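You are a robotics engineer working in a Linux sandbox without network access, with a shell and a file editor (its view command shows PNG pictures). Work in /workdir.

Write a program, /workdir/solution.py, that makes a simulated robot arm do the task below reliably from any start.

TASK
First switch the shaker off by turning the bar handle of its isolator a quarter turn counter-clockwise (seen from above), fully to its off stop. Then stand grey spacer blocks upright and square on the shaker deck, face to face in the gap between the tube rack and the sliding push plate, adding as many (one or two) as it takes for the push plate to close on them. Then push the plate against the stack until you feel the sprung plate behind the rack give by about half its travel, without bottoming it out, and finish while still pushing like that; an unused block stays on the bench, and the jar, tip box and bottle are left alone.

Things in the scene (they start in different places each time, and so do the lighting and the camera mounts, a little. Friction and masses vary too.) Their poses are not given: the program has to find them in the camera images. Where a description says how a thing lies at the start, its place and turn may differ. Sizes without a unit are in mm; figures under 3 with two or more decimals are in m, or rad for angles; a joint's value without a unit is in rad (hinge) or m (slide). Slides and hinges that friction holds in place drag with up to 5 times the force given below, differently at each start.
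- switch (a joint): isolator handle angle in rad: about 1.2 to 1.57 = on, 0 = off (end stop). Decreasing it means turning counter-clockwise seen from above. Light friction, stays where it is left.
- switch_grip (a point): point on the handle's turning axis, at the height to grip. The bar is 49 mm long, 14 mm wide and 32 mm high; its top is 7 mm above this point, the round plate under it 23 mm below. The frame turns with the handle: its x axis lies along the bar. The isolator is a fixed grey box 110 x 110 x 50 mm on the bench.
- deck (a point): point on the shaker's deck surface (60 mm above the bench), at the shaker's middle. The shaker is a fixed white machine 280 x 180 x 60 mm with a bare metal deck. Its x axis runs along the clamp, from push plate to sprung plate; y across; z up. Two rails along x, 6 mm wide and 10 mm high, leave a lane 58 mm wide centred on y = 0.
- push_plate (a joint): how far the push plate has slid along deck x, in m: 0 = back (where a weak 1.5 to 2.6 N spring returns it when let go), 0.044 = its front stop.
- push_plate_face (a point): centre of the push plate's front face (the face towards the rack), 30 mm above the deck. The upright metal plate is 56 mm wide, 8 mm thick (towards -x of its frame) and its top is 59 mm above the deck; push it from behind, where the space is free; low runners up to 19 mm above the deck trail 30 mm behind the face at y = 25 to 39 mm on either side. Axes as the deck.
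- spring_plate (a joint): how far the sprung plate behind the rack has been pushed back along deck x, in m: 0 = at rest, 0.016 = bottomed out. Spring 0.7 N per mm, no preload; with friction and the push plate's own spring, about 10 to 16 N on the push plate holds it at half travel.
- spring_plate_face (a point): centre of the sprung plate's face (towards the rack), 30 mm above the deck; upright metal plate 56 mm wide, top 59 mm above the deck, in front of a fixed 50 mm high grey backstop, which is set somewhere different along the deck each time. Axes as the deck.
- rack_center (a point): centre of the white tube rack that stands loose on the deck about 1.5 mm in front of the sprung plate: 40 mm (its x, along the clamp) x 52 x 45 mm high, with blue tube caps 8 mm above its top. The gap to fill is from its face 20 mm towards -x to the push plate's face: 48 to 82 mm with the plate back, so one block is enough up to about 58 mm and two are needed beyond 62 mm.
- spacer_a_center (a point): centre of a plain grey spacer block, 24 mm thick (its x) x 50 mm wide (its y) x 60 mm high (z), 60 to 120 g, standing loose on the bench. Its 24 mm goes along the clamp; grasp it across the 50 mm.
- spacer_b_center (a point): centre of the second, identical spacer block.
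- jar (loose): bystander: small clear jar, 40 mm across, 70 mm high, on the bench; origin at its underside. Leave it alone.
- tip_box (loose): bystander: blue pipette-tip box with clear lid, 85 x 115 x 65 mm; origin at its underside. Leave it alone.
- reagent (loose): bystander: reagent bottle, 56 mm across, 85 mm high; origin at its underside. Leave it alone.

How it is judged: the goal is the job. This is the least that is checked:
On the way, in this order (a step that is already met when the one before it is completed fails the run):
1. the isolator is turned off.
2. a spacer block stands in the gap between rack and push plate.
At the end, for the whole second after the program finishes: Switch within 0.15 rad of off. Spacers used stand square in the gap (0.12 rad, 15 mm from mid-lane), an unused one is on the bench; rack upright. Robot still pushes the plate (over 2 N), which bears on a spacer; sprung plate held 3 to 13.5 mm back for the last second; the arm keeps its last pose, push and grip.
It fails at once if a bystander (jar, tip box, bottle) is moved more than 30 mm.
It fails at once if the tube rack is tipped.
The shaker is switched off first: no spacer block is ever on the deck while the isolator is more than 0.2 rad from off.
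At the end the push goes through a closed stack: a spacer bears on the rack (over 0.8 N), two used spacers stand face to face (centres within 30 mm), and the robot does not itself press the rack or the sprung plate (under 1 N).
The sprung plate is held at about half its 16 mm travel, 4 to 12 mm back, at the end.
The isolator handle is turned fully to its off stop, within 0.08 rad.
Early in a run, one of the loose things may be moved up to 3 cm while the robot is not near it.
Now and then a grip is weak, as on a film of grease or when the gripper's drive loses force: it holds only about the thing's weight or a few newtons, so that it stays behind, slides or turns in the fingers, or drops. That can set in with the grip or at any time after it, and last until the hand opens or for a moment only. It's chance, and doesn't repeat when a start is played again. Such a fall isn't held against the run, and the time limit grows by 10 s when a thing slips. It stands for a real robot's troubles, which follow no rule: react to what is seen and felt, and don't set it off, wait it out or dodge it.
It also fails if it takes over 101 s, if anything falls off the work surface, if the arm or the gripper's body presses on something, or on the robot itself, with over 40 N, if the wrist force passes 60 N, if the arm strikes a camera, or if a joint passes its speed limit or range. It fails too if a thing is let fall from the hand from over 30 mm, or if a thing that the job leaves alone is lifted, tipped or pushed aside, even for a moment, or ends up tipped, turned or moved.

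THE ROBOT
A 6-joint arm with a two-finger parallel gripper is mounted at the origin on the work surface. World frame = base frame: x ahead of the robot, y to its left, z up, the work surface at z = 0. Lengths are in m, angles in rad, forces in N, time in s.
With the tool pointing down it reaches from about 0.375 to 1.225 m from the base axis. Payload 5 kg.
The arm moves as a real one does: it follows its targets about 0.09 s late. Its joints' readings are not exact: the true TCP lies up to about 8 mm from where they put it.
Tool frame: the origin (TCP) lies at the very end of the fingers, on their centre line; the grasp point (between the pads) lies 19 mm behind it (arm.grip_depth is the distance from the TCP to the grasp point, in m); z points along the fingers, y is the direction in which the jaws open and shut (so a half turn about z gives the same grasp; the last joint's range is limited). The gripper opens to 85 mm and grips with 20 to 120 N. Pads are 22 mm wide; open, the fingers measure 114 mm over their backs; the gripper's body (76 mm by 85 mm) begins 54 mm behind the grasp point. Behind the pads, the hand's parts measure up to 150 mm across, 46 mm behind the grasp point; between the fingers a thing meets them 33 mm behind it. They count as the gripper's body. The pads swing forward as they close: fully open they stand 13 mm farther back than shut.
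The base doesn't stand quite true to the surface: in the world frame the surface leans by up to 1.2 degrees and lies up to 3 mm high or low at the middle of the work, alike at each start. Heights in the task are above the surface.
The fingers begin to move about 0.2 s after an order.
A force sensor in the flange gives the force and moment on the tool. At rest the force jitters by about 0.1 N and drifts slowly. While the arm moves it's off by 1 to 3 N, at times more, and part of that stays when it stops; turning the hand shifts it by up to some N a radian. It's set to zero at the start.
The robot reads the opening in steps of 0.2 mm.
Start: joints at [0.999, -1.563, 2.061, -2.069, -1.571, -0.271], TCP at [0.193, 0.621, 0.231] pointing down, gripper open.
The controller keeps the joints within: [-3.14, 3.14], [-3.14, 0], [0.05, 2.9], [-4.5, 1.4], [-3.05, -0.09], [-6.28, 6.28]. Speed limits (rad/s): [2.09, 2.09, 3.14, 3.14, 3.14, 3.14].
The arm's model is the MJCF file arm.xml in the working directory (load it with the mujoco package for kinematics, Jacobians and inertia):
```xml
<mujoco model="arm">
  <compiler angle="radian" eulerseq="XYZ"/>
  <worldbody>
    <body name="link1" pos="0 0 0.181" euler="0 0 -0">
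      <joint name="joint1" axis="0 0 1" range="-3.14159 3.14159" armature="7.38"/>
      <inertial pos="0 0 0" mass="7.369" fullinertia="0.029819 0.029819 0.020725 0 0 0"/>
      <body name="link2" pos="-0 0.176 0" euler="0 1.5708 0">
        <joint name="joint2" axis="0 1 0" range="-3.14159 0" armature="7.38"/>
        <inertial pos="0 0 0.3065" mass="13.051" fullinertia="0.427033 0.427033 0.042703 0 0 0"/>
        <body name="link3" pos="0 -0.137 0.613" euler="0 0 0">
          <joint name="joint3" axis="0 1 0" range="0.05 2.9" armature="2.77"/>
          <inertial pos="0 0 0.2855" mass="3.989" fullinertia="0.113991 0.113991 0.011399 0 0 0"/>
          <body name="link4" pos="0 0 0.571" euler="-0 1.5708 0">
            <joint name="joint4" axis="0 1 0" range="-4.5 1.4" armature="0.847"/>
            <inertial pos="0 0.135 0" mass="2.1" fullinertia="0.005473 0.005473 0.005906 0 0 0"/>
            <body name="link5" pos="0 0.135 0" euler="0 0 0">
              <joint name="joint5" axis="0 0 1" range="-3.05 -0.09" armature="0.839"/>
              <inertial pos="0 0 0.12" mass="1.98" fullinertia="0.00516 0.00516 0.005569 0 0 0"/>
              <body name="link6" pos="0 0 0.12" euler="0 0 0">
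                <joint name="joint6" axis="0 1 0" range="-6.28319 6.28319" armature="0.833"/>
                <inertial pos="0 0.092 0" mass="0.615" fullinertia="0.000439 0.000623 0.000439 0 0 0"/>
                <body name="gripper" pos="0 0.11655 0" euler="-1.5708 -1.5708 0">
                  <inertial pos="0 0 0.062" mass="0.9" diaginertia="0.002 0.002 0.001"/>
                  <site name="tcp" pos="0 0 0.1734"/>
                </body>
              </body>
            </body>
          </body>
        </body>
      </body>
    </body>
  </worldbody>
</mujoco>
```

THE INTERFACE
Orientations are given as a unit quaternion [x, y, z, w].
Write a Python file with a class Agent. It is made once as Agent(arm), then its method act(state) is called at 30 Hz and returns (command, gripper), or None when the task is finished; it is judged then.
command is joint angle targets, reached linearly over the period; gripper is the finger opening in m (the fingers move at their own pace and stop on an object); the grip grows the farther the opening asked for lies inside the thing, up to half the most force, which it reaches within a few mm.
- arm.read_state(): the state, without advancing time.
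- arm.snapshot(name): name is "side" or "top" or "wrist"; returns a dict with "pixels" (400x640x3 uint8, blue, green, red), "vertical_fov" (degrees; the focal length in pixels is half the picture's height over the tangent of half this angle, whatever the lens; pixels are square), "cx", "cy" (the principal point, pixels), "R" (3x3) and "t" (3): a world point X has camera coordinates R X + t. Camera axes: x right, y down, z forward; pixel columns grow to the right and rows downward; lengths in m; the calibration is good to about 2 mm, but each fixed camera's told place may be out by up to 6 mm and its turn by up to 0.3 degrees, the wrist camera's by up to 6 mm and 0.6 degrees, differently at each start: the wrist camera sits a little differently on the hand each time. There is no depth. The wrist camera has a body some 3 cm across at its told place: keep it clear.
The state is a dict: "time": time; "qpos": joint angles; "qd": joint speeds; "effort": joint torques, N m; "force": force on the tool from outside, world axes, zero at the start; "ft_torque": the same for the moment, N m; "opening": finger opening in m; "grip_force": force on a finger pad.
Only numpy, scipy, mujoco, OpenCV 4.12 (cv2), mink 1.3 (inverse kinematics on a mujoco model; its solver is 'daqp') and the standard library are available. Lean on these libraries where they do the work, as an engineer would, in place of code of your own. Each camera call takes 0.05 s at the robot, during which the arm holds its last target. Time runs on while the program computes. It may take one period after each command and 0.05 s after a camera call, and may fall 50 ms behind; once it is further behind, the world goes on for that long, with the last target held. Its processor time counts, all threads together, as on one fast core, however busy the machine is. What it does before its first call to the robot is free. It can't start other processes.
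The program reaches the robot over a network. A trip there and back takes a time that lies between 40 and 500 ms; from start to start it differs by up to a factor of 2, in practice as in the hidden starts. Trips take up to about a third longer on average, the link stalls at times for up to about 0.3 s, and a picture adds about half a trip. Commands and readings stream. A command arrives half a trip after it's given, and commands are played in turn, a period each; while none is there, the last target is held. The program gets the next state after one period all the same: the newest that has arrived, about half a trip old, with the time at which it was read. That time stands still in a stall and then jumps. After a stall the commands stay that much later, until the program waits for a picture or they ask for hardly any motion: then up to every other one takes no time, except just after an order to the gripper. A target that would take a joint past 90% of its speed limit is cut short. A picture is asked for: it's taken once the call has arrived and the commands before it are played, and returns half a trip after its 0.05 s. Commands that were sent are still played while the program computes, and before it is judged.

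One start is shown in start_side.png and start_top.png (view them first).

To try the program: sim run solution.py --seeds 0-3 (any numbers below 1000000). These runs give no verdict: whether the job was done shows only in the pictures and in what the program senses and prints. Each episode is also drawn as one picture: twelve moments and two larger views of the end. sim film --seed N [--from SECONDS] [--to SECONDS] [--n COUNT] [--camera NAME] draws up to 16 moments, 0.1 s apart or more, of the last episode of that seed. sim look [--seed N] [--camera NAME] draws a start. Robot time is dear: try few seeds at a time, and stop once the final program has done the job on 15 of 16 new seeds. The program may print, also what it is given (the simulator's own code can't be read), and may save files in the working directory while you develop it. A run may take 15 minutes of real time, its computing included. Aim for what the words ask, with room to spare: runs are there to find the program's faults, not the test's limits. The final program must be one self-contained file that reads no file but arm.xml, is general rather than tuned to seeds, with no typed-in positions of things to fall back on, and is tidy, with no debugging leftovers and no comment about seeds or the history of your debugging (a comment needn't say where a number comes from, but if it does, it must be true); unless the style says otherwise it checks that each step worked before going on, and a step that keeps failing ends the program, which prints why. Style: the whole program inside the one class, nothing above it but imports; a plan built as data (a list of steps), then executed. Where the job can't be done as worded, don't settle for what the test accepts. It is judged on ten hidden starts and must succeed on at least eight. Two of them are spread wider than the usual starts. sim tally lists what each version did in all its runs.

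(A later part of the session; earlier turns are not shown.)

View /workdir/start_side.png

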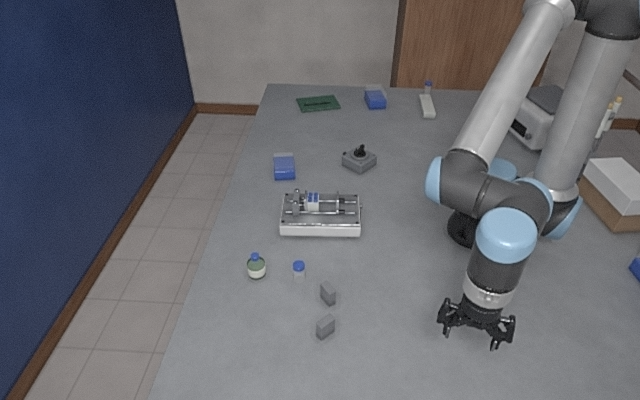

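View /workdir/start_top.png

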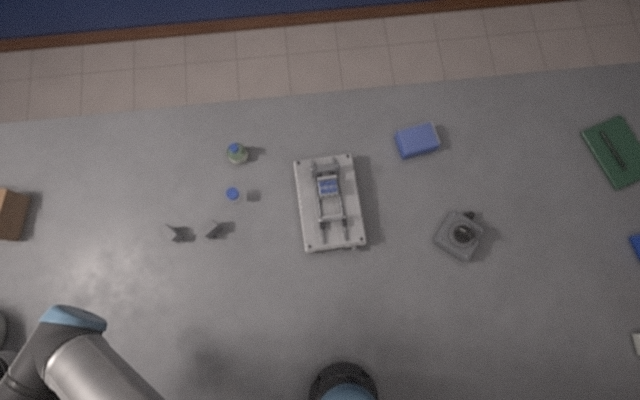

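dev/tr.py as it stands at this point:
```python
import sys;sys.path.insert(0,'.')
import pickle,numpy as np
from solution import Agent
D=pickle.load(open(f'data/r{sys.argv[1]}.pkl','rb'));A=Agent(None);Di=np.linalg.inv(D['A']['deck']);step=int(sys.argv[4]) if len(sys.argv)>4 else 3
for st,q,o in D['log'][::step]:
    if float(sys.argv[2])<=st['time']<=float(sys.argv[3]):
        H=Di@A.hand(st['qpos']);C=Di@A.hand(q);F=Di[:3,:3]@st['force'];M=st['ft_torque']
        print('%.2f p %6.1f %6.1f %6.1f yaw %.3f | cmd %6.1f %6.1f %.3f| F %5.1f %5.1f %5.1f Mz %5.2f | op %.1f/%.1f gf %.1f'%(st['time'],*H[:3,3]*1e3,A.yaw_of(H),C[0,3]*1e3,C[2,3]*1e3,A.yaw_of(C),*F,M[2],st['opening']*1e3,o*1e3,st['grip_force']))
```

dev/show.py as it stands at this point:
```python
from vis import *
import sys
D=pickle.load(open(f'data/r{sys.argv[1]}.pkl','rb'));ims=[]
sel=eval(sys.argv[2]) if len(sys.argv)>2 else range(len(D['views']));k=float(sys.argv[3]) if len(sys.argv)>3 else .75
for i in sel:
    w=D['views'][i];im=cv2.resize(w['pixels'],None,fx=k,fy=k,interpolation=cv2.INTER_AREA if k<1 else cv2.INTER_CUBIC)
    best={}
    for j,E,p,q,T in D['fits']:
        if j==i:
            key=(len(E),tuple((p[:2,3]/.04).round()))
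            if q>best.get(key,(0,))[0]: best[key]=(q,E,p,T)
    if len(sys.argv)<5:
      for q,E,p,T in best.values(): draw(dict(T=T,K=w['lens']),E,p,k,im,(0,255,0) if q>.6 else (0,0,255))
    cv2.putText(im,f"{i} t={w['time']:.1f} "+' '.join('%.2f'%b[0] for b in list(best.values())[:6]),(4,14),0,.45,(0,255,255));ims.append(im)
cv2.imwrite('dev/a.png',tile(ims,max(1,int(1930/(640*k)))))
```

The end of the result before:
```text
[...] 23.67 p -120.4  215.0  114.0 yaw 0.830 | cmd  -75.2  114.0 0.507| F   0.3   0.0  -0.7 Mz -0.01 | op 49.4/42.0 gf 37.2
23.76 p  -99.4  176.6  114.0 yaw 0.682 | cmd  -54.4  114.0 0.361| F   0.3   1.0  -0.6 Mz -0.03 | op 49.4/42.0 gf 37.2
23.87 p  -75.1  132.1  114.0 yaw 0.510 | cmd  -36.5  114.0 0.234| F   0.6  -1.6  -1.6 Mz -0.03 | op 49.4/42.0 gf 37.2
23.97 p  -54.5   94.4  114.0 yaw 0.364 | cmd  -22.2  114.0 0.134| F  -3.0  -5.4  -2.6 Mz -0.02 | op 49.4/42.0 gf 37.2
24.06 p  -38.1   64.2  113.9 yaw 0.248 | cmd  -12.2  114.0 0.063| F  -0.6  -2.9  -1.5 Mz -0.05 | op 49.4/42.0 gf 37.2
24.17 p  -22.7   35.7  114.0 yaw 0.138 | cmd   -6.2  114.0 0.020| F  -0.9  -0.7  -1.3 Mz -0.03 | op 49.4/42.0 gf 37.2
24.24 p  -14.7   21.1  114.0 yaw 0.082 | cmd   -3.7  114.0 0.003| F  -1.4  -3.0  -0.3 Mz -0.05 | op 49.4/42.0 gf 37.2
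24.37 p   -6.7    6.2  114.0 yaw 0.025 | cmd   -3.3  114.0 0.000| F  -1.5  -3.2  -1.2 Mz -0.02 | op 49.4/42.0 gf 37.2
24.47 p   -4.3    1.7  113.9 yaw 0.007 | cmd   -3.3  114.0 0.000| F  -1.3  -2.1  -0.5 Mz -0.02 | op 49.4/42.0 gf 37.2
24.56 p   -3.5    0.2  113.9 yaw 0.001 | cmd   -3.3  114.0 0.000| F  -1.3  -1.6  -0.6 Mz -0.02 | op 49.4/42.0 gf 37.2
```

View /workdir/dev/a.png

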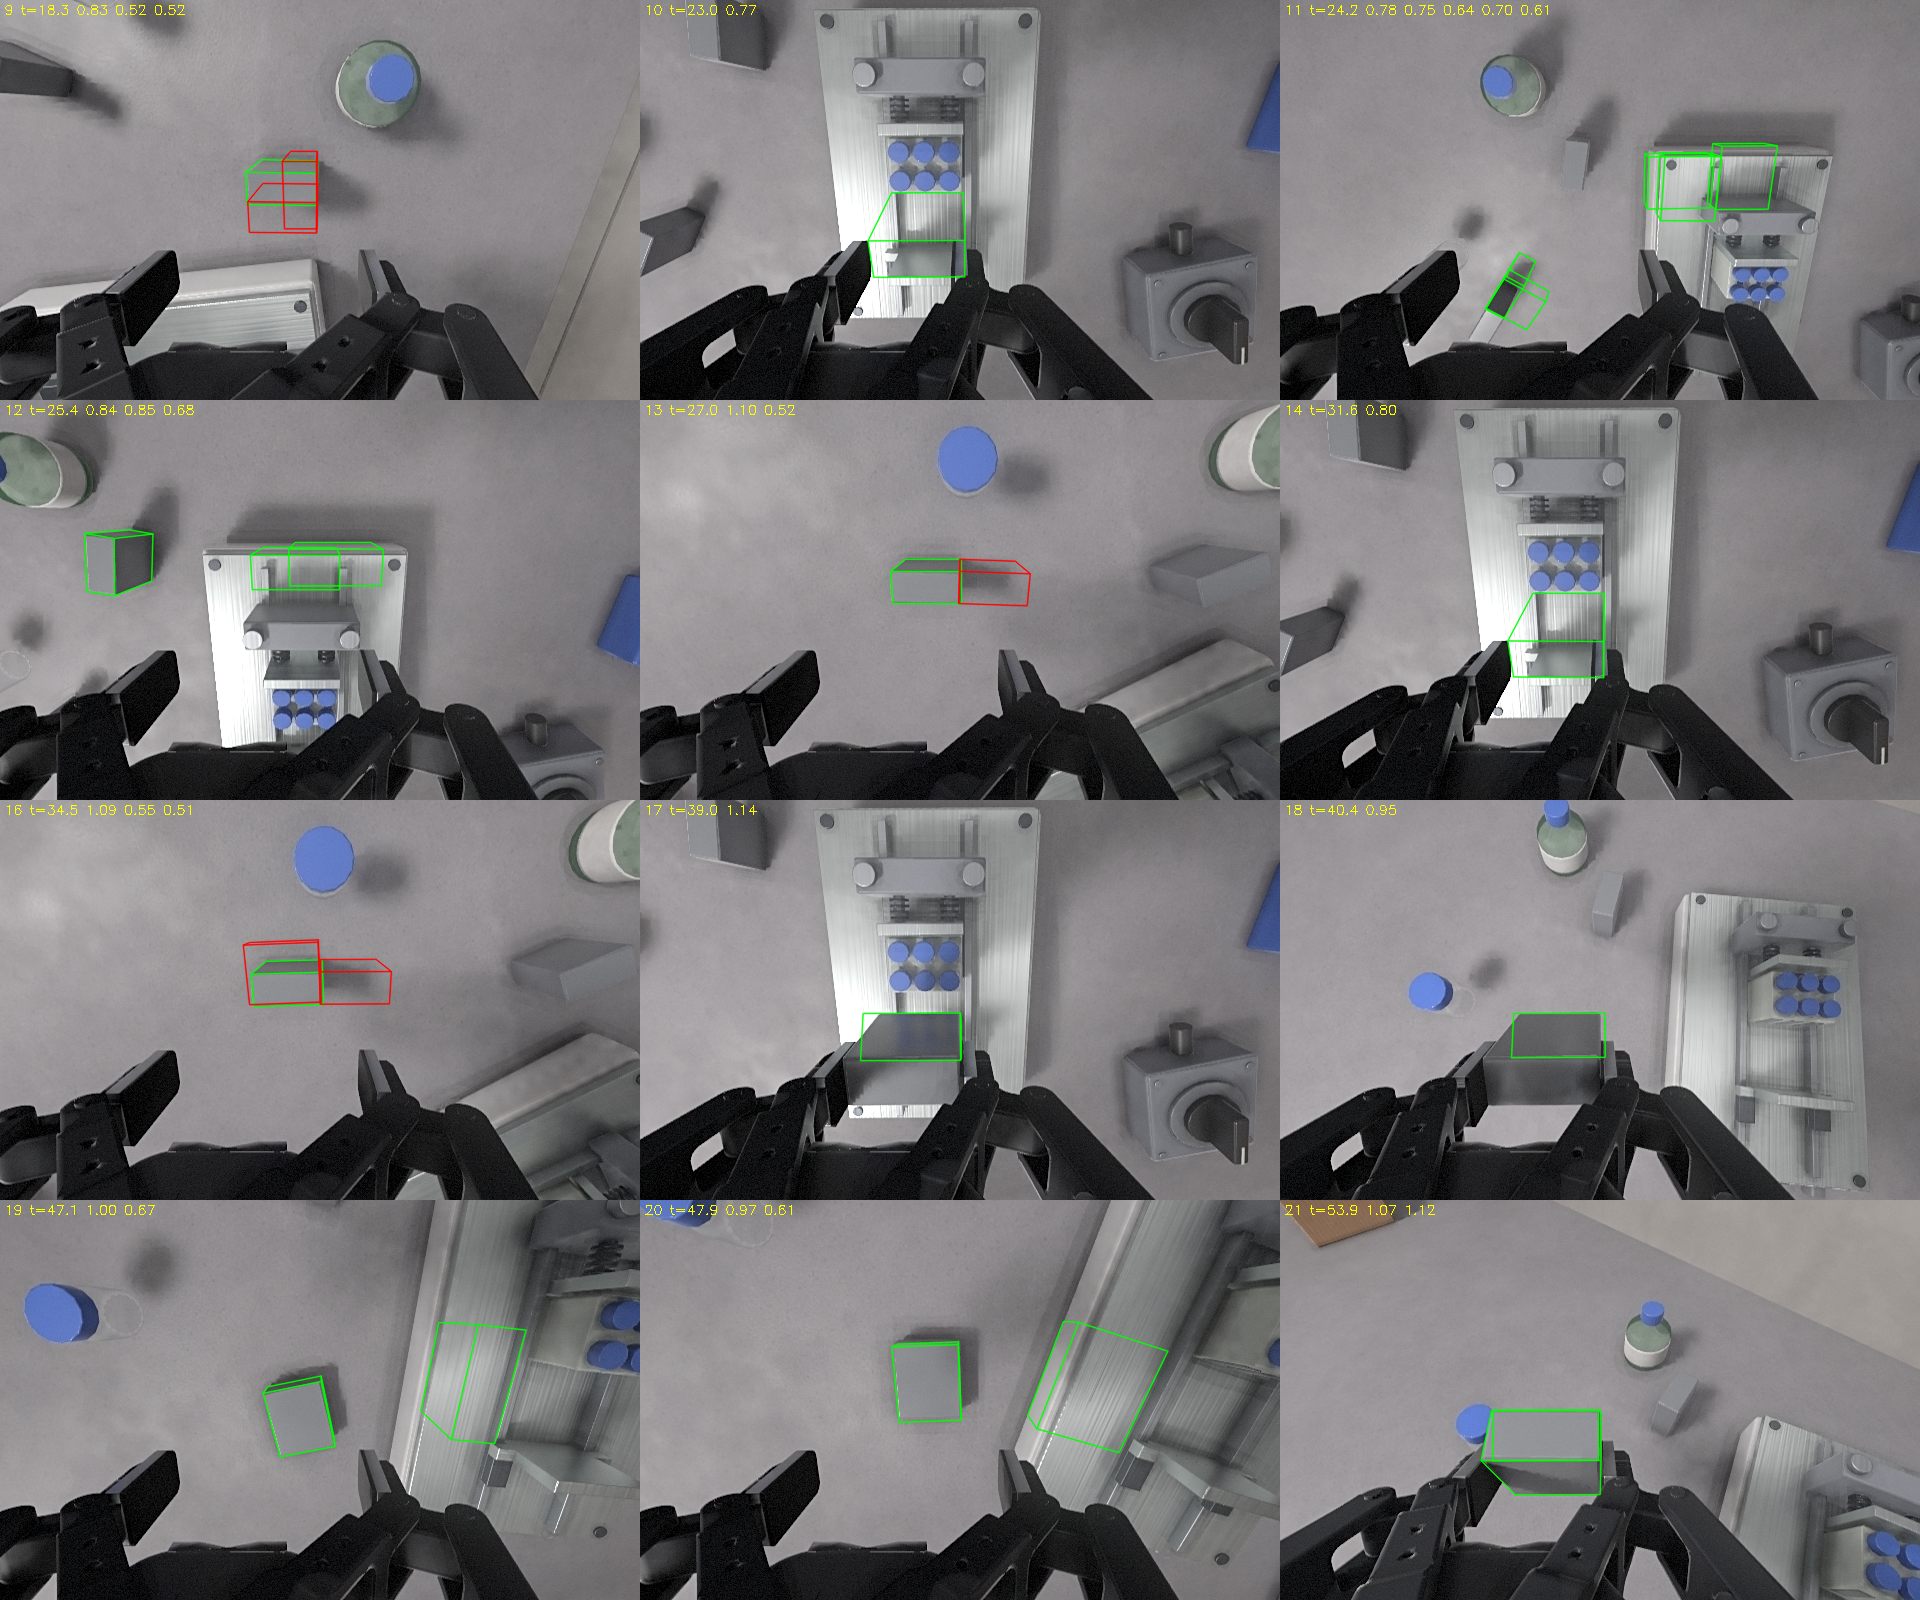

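```bash
cd /workdir; python dev/tr.py 3 36.4 39.6 3; echo; python dev/tr.py 4 43 45.8 3; echo;python dev/tr.py 4 50 55.5 4; python dev/show.py 2 "[10,11,12,13]" 1.5; cp dev/a.png dev/b.png;  python dev/show.py 4 "[9,10,11,12,13,14]" 1.5
```

View /workdir/dev/a.png

View /workdir/dev/b.png

```text
36.40 p  -29.0    0.3   66.5 yaw 0.000 | cmd  -29.0   47.4 0.000| F   0.3  -2.0  -2.1 Mz -0.00 | op 49.2/42.0 gf 63.2
36.50 p  -29.1    0.3   58.3 yaw 0.000 | cmd  -29.0   41.8 0.000| F  -0.3  -2.7  -0.7 Mz -0.01 | op 49.2/42.0 gf 63.2
36.61 p  -29.1    0.4   50.2 yaw 0.000 | cmd  -29.0   37.7 0.000| F  -0.4  -1.5  -0.5 Mz -0.03 | op 49.2/42.0 gf 63.2
36.71 p  -29.1    0.4   44.1 yaw 0.000 | cmd  -29.0   35.1 0.000| F   0.2  -1.4  -1.4 Mz -0.02 | op 49.2/42.0 gf 63.2
36.78 p  -29.1    0.4   40.3 yaw 0.000 | cmd  -29.0   33.8 0.000| F  -0.2  -2.1  -1.2 Mz -0.02 | op 49.2/42.0 gf 63.2
36.90 p  -29.1    0.4   36.2 yaw 0.000 | cmd  -29.0   33.5 0.000| F  -0.3  -2.1  -1.1 Mz -0.02 | op 49.2/42.0 gf 63.2
36.98 p  -29.1    0.4   34.5 yaw 0.000 | cmd  -29.0   33.5 0.000| F   0.3  -1.5  -1.5 Mz -0.01 | op 49.2/42.0 gf 63.2
37.09 p  -29.1    0.4   33.6 yaw 0.000 | cmd  -29.0   33.5 0.000| F   0.9  -1.4  -1.2 Mz -0.02 | op 49.2/42.0 gf 63.2
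37.21 p  -29.1    0.4   33.4 yaw 0.000 | cmd  -29.0   33.5 0.000| F   0.7  -1.4  -1.1 Mz -0.02 | op 49.2/42.0 gf 63.2
37.31 p  -29.1    0.4   33.4 yaw 0.000 | cmd  -29.0   32.9 0.000| F   0.9  -1.4  -0.7 Mz  0.01 | op 49.2/42.0 gf 63.2
37.41 p  -29.1    0.4   33.4 yaw 0.000 | cmd  -29.0   32.5 0.000| F   0.8  -1.3  -0.7 Mz -0.00 | op 49.2/42.0 gf 63.2
37.50 p  -29.0    0.3   33.1 yaw 0.000 | cmd  -29.0   32.2 0.000| F   1.2  -1.3  -0.9 Mz -0.02 | op 49.2/42.0 gf 63.2
37.59 p  -29.1    0.3   32.6 yaw 0.000 | cmd  -29.0   31.7 0.000| F   1.0  -1.6  -1.1 Mz -0.02 | op 49.2/42.0 gf 63.2
37.69 p  -29.1    0.4   32.3 yaw 0.000 | cmd  -29.0   31.4 0.000| F   0.6  -1.5  -1.2 Mz -0.02 | op 49.2/42.0 gf 63.2
37.81 p  -29.0    0.3   31.8 yaw 0.000 | cmd  -29.0   30.9 0.000| F   0.5  -1.5  -0.9 Mz -0.02 | op 49.2/42.0 gf 63.2
37.91 p  -29.1    0.3   31.4 yaw 0.000 | cmd  -29.0   30.5 0.000| F   0.4  -1.3  -1.1 Mz -0.02 | op 49.2/42.0 gf 63.2
38.01 p  -29.1    0.3   31.0 yaw 0.000 | cmd  -29.0   30.2 0.000| F   0.1  -1.6  -1.1 Mz -0.02 | op 49.2/42.0 gf 63.2
38.10 p  -29.1    0.4   30.6 yaw 0.000 | cmd  -29.0   29.7 0.000| F  -0.2  -1.5  -1.3 Mz -0.01 | op 49.2/42.0 gf 63.2
38.21 p  -29.1    0.4   30.3 yaw 0.000 | cmd  -29.0   29.4 0.000| F   0.5  -1.8  -1.1 Mz -0.02 | op 49.2/42.0 gf 63.2
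38.30 p  -29.1    0.3   29.9 yaw 0.000 | cmd  -29.0   29.0 0.000| F   0.4  -2.1  -0.7 Mz -0.01 | op 49.2/42.0 gf 63.2
38.40 p  -29.1    0.4   29.5 yaw 0.000 | cmd  -29.0   28.6 0.000| F   0.2  -2.0  -1.5 Mz -0.02 | op 49.2/42.0 gf 63.2
38.50 p  -29.1    0.3   29.1 yaw 0.000 | cmd  -29.0   28.2 0.000| F   0.4  -2.1  -1.0 Mz -0.03 | op 49.2/42.0 gf 63.2
38.60 p  -29.1    0.4   28.7 yaw 0.000 | cmd  -29.0   27.8 0.000| F   0.3  -2.0  -1.1 Mz -0.02 | op 49.2/42.0 gf 63.2
38.68 p  -29.1    0.4   28.4 yaw 0.000 | cmd  -29.0   27.5 0.000| F   0.2  -2.0  -1.0 Mz -0.00 | op 49.2/42.0 gf 63.2
38.81 p  -29.0    0.3   28.0 yaw 0.000 | cmd  -29.0   28.0 0.000| F  -0.8  -1.4   5.1 Mz  0.00 | op 49.2/64.0 gf 63.9
38.90 p  -28.7    0.2   27.9 yaw 0.000 | cmd  -29.0   28.0 0.000| F  -2.1  -0.5   9.8 Mz  0.01 | op 49.2/64.0 gf 64.4
39.00 p  -28.7    0.3   28.1 yaw 0.000 | cmd  -29.0   28.0 0.000| F   0.5  -2.1   0.9 Mz -0.03 | op 49.2/64.0 gf 63.4
39.10 p  -28.9    0.3   28.1 yaw 0.000 | cmd  -29.0   28.0 0.000| F   0.6  -2.3   0.5 Mz -0.01 | op 49.2/64.0 gf 63.4
39.19 p  -29.0    0.3   28.1 yaw 0.000 | cmd  -29.0   28.2 0.000| F   0.2  -1.7   0.2 Mz -0.02 | op 61.0/64.0 gf 0.0
39.31 p  -29.0    0.3   28.0 yaw 0.000 | cmd  -29.0   36.7 0.000| F   0.5  -1.9   0.2 Mz -0.01 | op 64.1/64.0 gf 0.0
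39.38 p  -29.0    0.3   28.1 yaw 0.000 | cmd  -29.0   56.6 0.000| F   0.6  -1.5  -0.1 Mz -0.01 | op 64.1/64.0 gf 0.0
39.50 p  -29.3    0.4   31.9 yaw 0.000 | cmd  -29.0   73.8 0.000| F   0.4  -0.6  -3.1 Mz -0.01 | op 64.1/64.0 gf 0.0

43.02 p  -33.2    0.4   55.5 yaw 0.000 | cmd  -33.1   41.7 0.000| F  -0.3   4.8  -1.1 Mz -0.05 | op 48.9/42.0 gf 63.8
43.12 p  -33.2    0.4   49.4 yaw 0.000 | cmd  -33.1   38.6 0.000| F   0.6   5.1  -1.5 Mz -0.03 | op 48.9/42.0 gf 63.8
43.23 p  -33.2    0.4   43.6 yaw 0.000 | cmd  -33.1   36.8 0.000| F  -1.1   4.1  -1.8 Mz -0.04 | op 48.9/42.0 gf 63.8
43.33 p  -33.2    0.4   39.8 yaw 0.000 | cmd  -33.1   36.3 0.000| F  -0.7   4.6  -1.3 Mz -0.05 | op 48.9/42.0 gf 63.8
43.43 p  -33.2    0.4   37.3 yaw 0.000 | cmd  -33.1   36.2 0.000| F  -0.5   4.6  -0.7 Mz -0.03 | op 48.9/42.0 gf 63.8
43.52 p  -33.2    0.4   36.4 yaw 0.000 | cmd  -33.1   36.2 0.000| F  -0.0   4.7  -0.8 Mz -0.04 | op 48.9/42.0 gf 63.8
43.62 p  -33.2    0.4   36.1 yaw 0.000 | cmd  -33.1   36.2 0.000| F  -0.0   5.0  -0.3 Mz -0.05 | op 48.9/42.0 gf 63.8
43.73 p  -33.2    0.4   36.1 yaw 0.000 | cmd  -33.1   35.8 0.000| F  -0.2   4.9  -0.8 Mz -0.04 | op 48.9/42.0 gf 63.8
43.83 p  -33.2    0.4   36.1 yaw 0.000 | cmd  -33.1   35.2 0.000| F   0.1   5.0  -0.4 Mz -0.05 | op 48.9/42.0 gf 63.8
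43.92 p  -33.2    0.4   36.0 yaw 0.000 | cmd  -33.1   35.1 0.000| F  -0.2   5.2  -0.2 Mz -0.02 | op 48.9/42.0 gf 63.8
44.03 p  -33.2    0.4   35.4 yaw 0.000 | cmd  -33.1   34.5 0.000| F   0.0   4.9  -0.8 Mz -0.04 | op 48.9/42.0 gf 63.8
44.13 p  -33.2    0.4   35.1 yaw 0.000 | cmd  -33.1   34.2 0.000| F   0.4   4.8  -1.1 Mz -0.04 | op 48.9/42.0 gf 63.8
44.23 p  -33.2    0.4   34.7 yaw 0.000 | cmd  -33.1   33.8 0.000| F   0.1   4.8  -1.4 Mz -0.06 | op 48.9/42.0 gf 63.8
44.33 p  -33.2    0.4   34.3 yaw 0.000 | cmd  -33.1   33.4 0.000| F  -0.3   5.1  -1.1 Mz -0.03 | op 48.9/42.0 gf 63.8
44.42 p  -33.2    0.4   33.9 yaw 0.000 | cmd  -33.1   33.0 0.000| F  -0.2   5.2  -1.1 Mz -0.06 | op 48.9/42.0 gf 63.8
44.53 p  -33.2    0.4   33.4 yaw 0.000 | cmd  -33.1   32.5 0.000| F   0.0   4.9  -0.7 Mz -0.04 | op 48.9/42.0 gf 63.8
44.63 p  -33.2    0.4   33.0 yaw 0.000 | cmd  -33.1   32.1 0.000| F  -0.1   5.1  -0.6 Mz -0.05 | op 48.9/42.0 gf 63.8
44.73 p  -33.2    0.4   32.6 yaw 0.000 | cmd  -33.1   31.7 0.000| F  -0.2   5.1  -0.8 Mz -0.04 | op 48.9/42.0 gf 63.8
44.83 p  -33.2    0.4   32.2 yaw 0.000 | cmd  -33.1   31.3 0.000| F   0.2   5.0  -0.9 Mz -0.03 | op 48.9/42.0 gf 63.8
44.92 p  -33.2    0.4   31.8 yaw 0.000 | cmd  -33.1   30.9 0.000| F  -0.5   5.2  -0.3 Mz -0.04 | op 48.9/42.0 gf 63.8
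45.02 p  -33.2    0.4   31.4 yaw 0.000 | cmd  -33.1   30.5 0.000| F  -0.4   5.3  -0.7 Mz -0.05 | op 48.9/42.0 gf 63.8
45.13 p  -32.9    0.4   31.2 yaw 0.000 | cmd  -33.1   31.2 0.000| F  -1.2   4.9   6.2 Mz -0.06 | op 48.9/64.0 gf 64.7
45.23 p  -32.6    0.4   31.1 yaw 0.000 | cmd  -33.1   31.2 0.000| F  -2.5   4.7  11.8 Mz -0.08 | op 48.9/64.0 gf 65.3
45.33 p  -32.8    0.4   31.3 yaw 0.000 | cmd  -33.1   31.2 0.000| F   0.0   4.6   1.2 Mz -0.04 | op 48.9/64.0 gf 64.0
45.42 p  -33.0    0.4   31.3 yaw 0.000 | cmd  -33.1   31.2 0.000| F   0.1   4.3   0.5 Mz -0.04 | op 48.9/64.0 gf 64.0
45.53 p  -33.1    0.4   31.2 yaw 0.000 | cmd  -33.1   31.4 0.000| F   0.1   4.7   0.6 Mz -0.04 | op 63.4/64.0 gf 0.0
45.62 p  -33.1    0.4   31.2 yaw 0.000 | cmd  -33.1   39.9 0.000| F  -0.2   4.5   0.2 Mz -0.05 | op 64.1/64.0 gf 0.0
45.73 p  -33.2    0.4   31.4 yaw 0.000 | cmd  -33.1   59.8 0.000| F  -0.0   4.5  -0.4 Mz -0.04 | op 64.1/64.0 gf 0.0

50.05 p  -72.1    0.0   36.0 yaw 0.000 | cmd  -66.6   36.0 0.000| F  -2.3   4.3   1.4 Mz -0.05 | op 0.0/0.0 gf 1.0
50.17 p  -69.2    0.0   35.9 yaw 0.000 | cmd  -63.7   36.0 0.000| F  -2.5   4.5   1.3 Mz -0.03 | op 0.0/0.0 gf 1.0
50.30 p  -66.2    0.0   35.9 yaw 0.000 | cmd  -61.2   36.0 0.000| F  -3.1   5.3   1.0 Mz -0.02 | op 0.0/0.0 gf 1.1
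50.44 p  -63.3    0.1   35.9 yaw 0.000 | cmd  -59.3   36.0 0.000| F  -2.5   5.5   0.2 Mz -0.03 | op 0.0/0.0 gf 1.2
50.58 p  -60.9    0.1   35.9 yaw 0.000 | cmd  -58.1   36.0 0.000| F  -2.6   5.9   0.7 Mz -0.04 | op 0.0/0.0 gf 1.2
50.71 p  -59.2    0.1   35.9 yaw 0.000 | cmd  -57.5   36.0 0.000| F  -2.9   5.5   0.6 Mz -0.04 | op 0.0/0.0 gf 1.2
50.83 p  -58.2    0.1   35.9 yaw 0.000 | cmd  -57.4   36.0 0.000| F  -2.4   5.7   0.5 Mz -0.02 | op 0.0/0.0 gf 1.2
50.98 p  -57.7    0.1   35.9 yaw 0.000 | cmd  -57.1   36.0 0.000| F  -2.3   5.8   0.0 Mz -0.02 | op 0.0/0.0 gf 1.2
51.12 p  -57.6    0.1   35.9 yaw 0.000 | cmd  -56.4   36.0 0.000| F  -2.1   6.0   0.4 Mz -0.01 | op 0.0/0.0 gf 1.2
51.25 p  -57.1    0.1   35.9 yaw 0.000 | cmd  -55.7   36.0 0.000| F  -2.0   6.3   0.2 Mz -0.02 | op 0.0/0.0 gf 1.2
51.38 p  -56.5    0.1   35.9 yaw 0.000 | cmd  -55.1   36.0 0.000| F  -2.6   6.0   0.7 Mz -0.02 | op 0.0/0.0 gf 1.2
51.52 p  -55.8    0.1   35.9 yaw 0.000 | cmd  -54.4   36.0 0.000| F  -2.8   6.1   0.4 Mz -0.02 | op 0.0/0.0 gf 1.3
51.64 p  -55.1    0.1   35.9 yaw 0.000 | cmd  -53.7   36.0 0.000| F  -2.6   5.9   0.5 Mz -0.02 | op 0.0/0.0 gf 1.3
51.78 p  -54.4    0.1   35.9 yaw 0.000 | cmd  -53.1   36.0 0.000| F  -2.6   5.6   0.8 Mz -0.01 | op 0.0/0.0 gf 1.3
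51.91 p  -53.8    0.1   35.9 yaw 0.000 | cmd  -52.4   36.0 0.000| F  -3.0   6.0   0.8 Mz -0.02 | op 0.0/0.0 gf 1.4
52.03 p  -53.2    0.1   35.9 yaw 0.000 | cmd  -51.7   36.0 0.000| F  -2.8   6.2   1.6 Mz -0.02 | op 0.0/0.0 gf 1.6
52.18 p  -52.5    0.1   35.9 yaw 0.000 | cmd  -51.1   36.0 0.000| F  -3.0   6.3   1.3 Mz -0.02 | op 0.0/0.0 gf 1.6
52.32 p  -51.8    0.1   35.9 yaw 0.000 | cmd  -50.4   36.0 0.000| F  -3.9   6.0   1.6 Mz -0.01 | op 0.0/0.0 gf 1.8
52.45 p  -51.2    0.1   35.8 yaw 0.000 | cmd  -49.7   36.0 0.000| F  -4.7   6.2   2.2 Mz -0.01 | op 0.0/0.0 gf 2.1
52.57 p  -50.6    0.1   35.8 yaw 0.000 | cmd  -49.1   36.0 0.000| F  -5.2   5.9   2.1 Mz -0.02 | op 0.0/0.0 gf 2.3
52.71 p  -49.9    0.1   35.8 yaw 0.000 | cmd  -48.4   36.0 0.000| F  -4.9   5.9   3.1 Mz -0.00 | op 0.0/0.0 gf 2.5
52.84 p  -49.3    0.1   35.8 yaw 0.000 | cmd  -47.7   36.0 0.000| F  -5.8   6.2   4.2 Mz -0.01 | op 0.0/0.0 gf 2.8
52.97 p  -48.7    0.1   35.8 yaw 0.000 | cmd  -47.1   36.0 0.000| F  -6.2   6.2   4.4 Mz -0.00 | op 0.0/0.0 gf 3.0
53.11 p  -48.0    0.1   35.8 yaw 0.000 | cmd  -46.4   36.0 0.000| F  -7.1   5.9   4.2 Mz -0.02 | op 0.0/0.0 gf 3.3
53.25 p  -47.3    0.1   35.8 yaw 0.000 | cmd  -45.7   36.0 0.000| F  -7.6   6.4   4.8 Mz -0.01 | op 0.0/0.0 gf 3.5
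53.38 p  -46.7    0.1   35.8 yaw 0.000 | cmd  -45.6   36.0 0.000| F  -7.3   6.3   5.4 Mz -0.00 | op 0.0/0.0 gf 3.7
53.52 p  -46.1    0.1   35.8 yaw 0.000 | cmd  -45.4   36.0 0.000| F  -7.9   6.0   6.0 Mz -0.01 | op 0.0/0.0 gf 3.9
53.65 p  -46.0    0.1   35.8 yaw 0.000 | cmd  -45.4   36.0 0.000| F  -7.9   6.1   6.2 Mz -0.00 | op 0.0/0.0 gf 4.0
53.99 p  -45.9    0.1   35.8 yaw 0.000 | cmd  -45.4   36.0 0.000| F  -8.3   5.7   6.3 Mz -0.01 | op 0.0/0.0 gf 4.0
54.12 p  -45.9    0.1   35.8 yaw 0.000 | cmd  -45.3   36.0 0.000| F  -8.1   6.2   6.0 Mz -0.01 | op 0.0/0.0 gf 4.0
54.25 p  -45.9    0.1   35.8 yaw 0.000 | cmd  -44.9   36.0 0.000| F  -8.2   6.2   6.2 Mz -0.01 | op 0.0/0.0 gf 4.0
54.38 p  -45.8    0.1   35.8 yaw 0.000 | cmd  -44.1   36.0 0.000| F  -8.3   5.9   6.1 Mz -0.02 | op 0.0/0.0 gf 4.1
54.52 p  -45.2    0.1   35.8 yaw 0.000 | cmd  -43.3   36.0 0.000| F  -9.1   5.9   6.3 Mz -0.03 | op 0.0/0.0 gf 4.3
54.64 p  -44.4    0.1   35.8 yaw 0.000 | cmd  -43.0   36.0 0.000| F  -9.7   6.2   7.0 Mz -0.00 | op 0.0/0.0 gf 4.6
54.78 p  -43.7    0.1   35.8 yaw 0.000 | cmd  -43.0   36.0 0.000| F -10.2   6.1   7.3 Mz -0.02 | op 0.0/0.0 gf 4.8
55.13 p  -43.6    0.1   35.8 yaw 0.000 | cmd  -43.0   36.0 0.000| F -10.2   6.5   7.3 Mz -0.01 | op 0.0/0.0 gf 4.8
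55.26 p  -43.6    0.1   35.8 yaw 0.000 | cmd  -43.0   36.0 0.000| F -10.2   6.2   7.7 Mz -0.01 | op 0.0/0.0 gf 4.8
```

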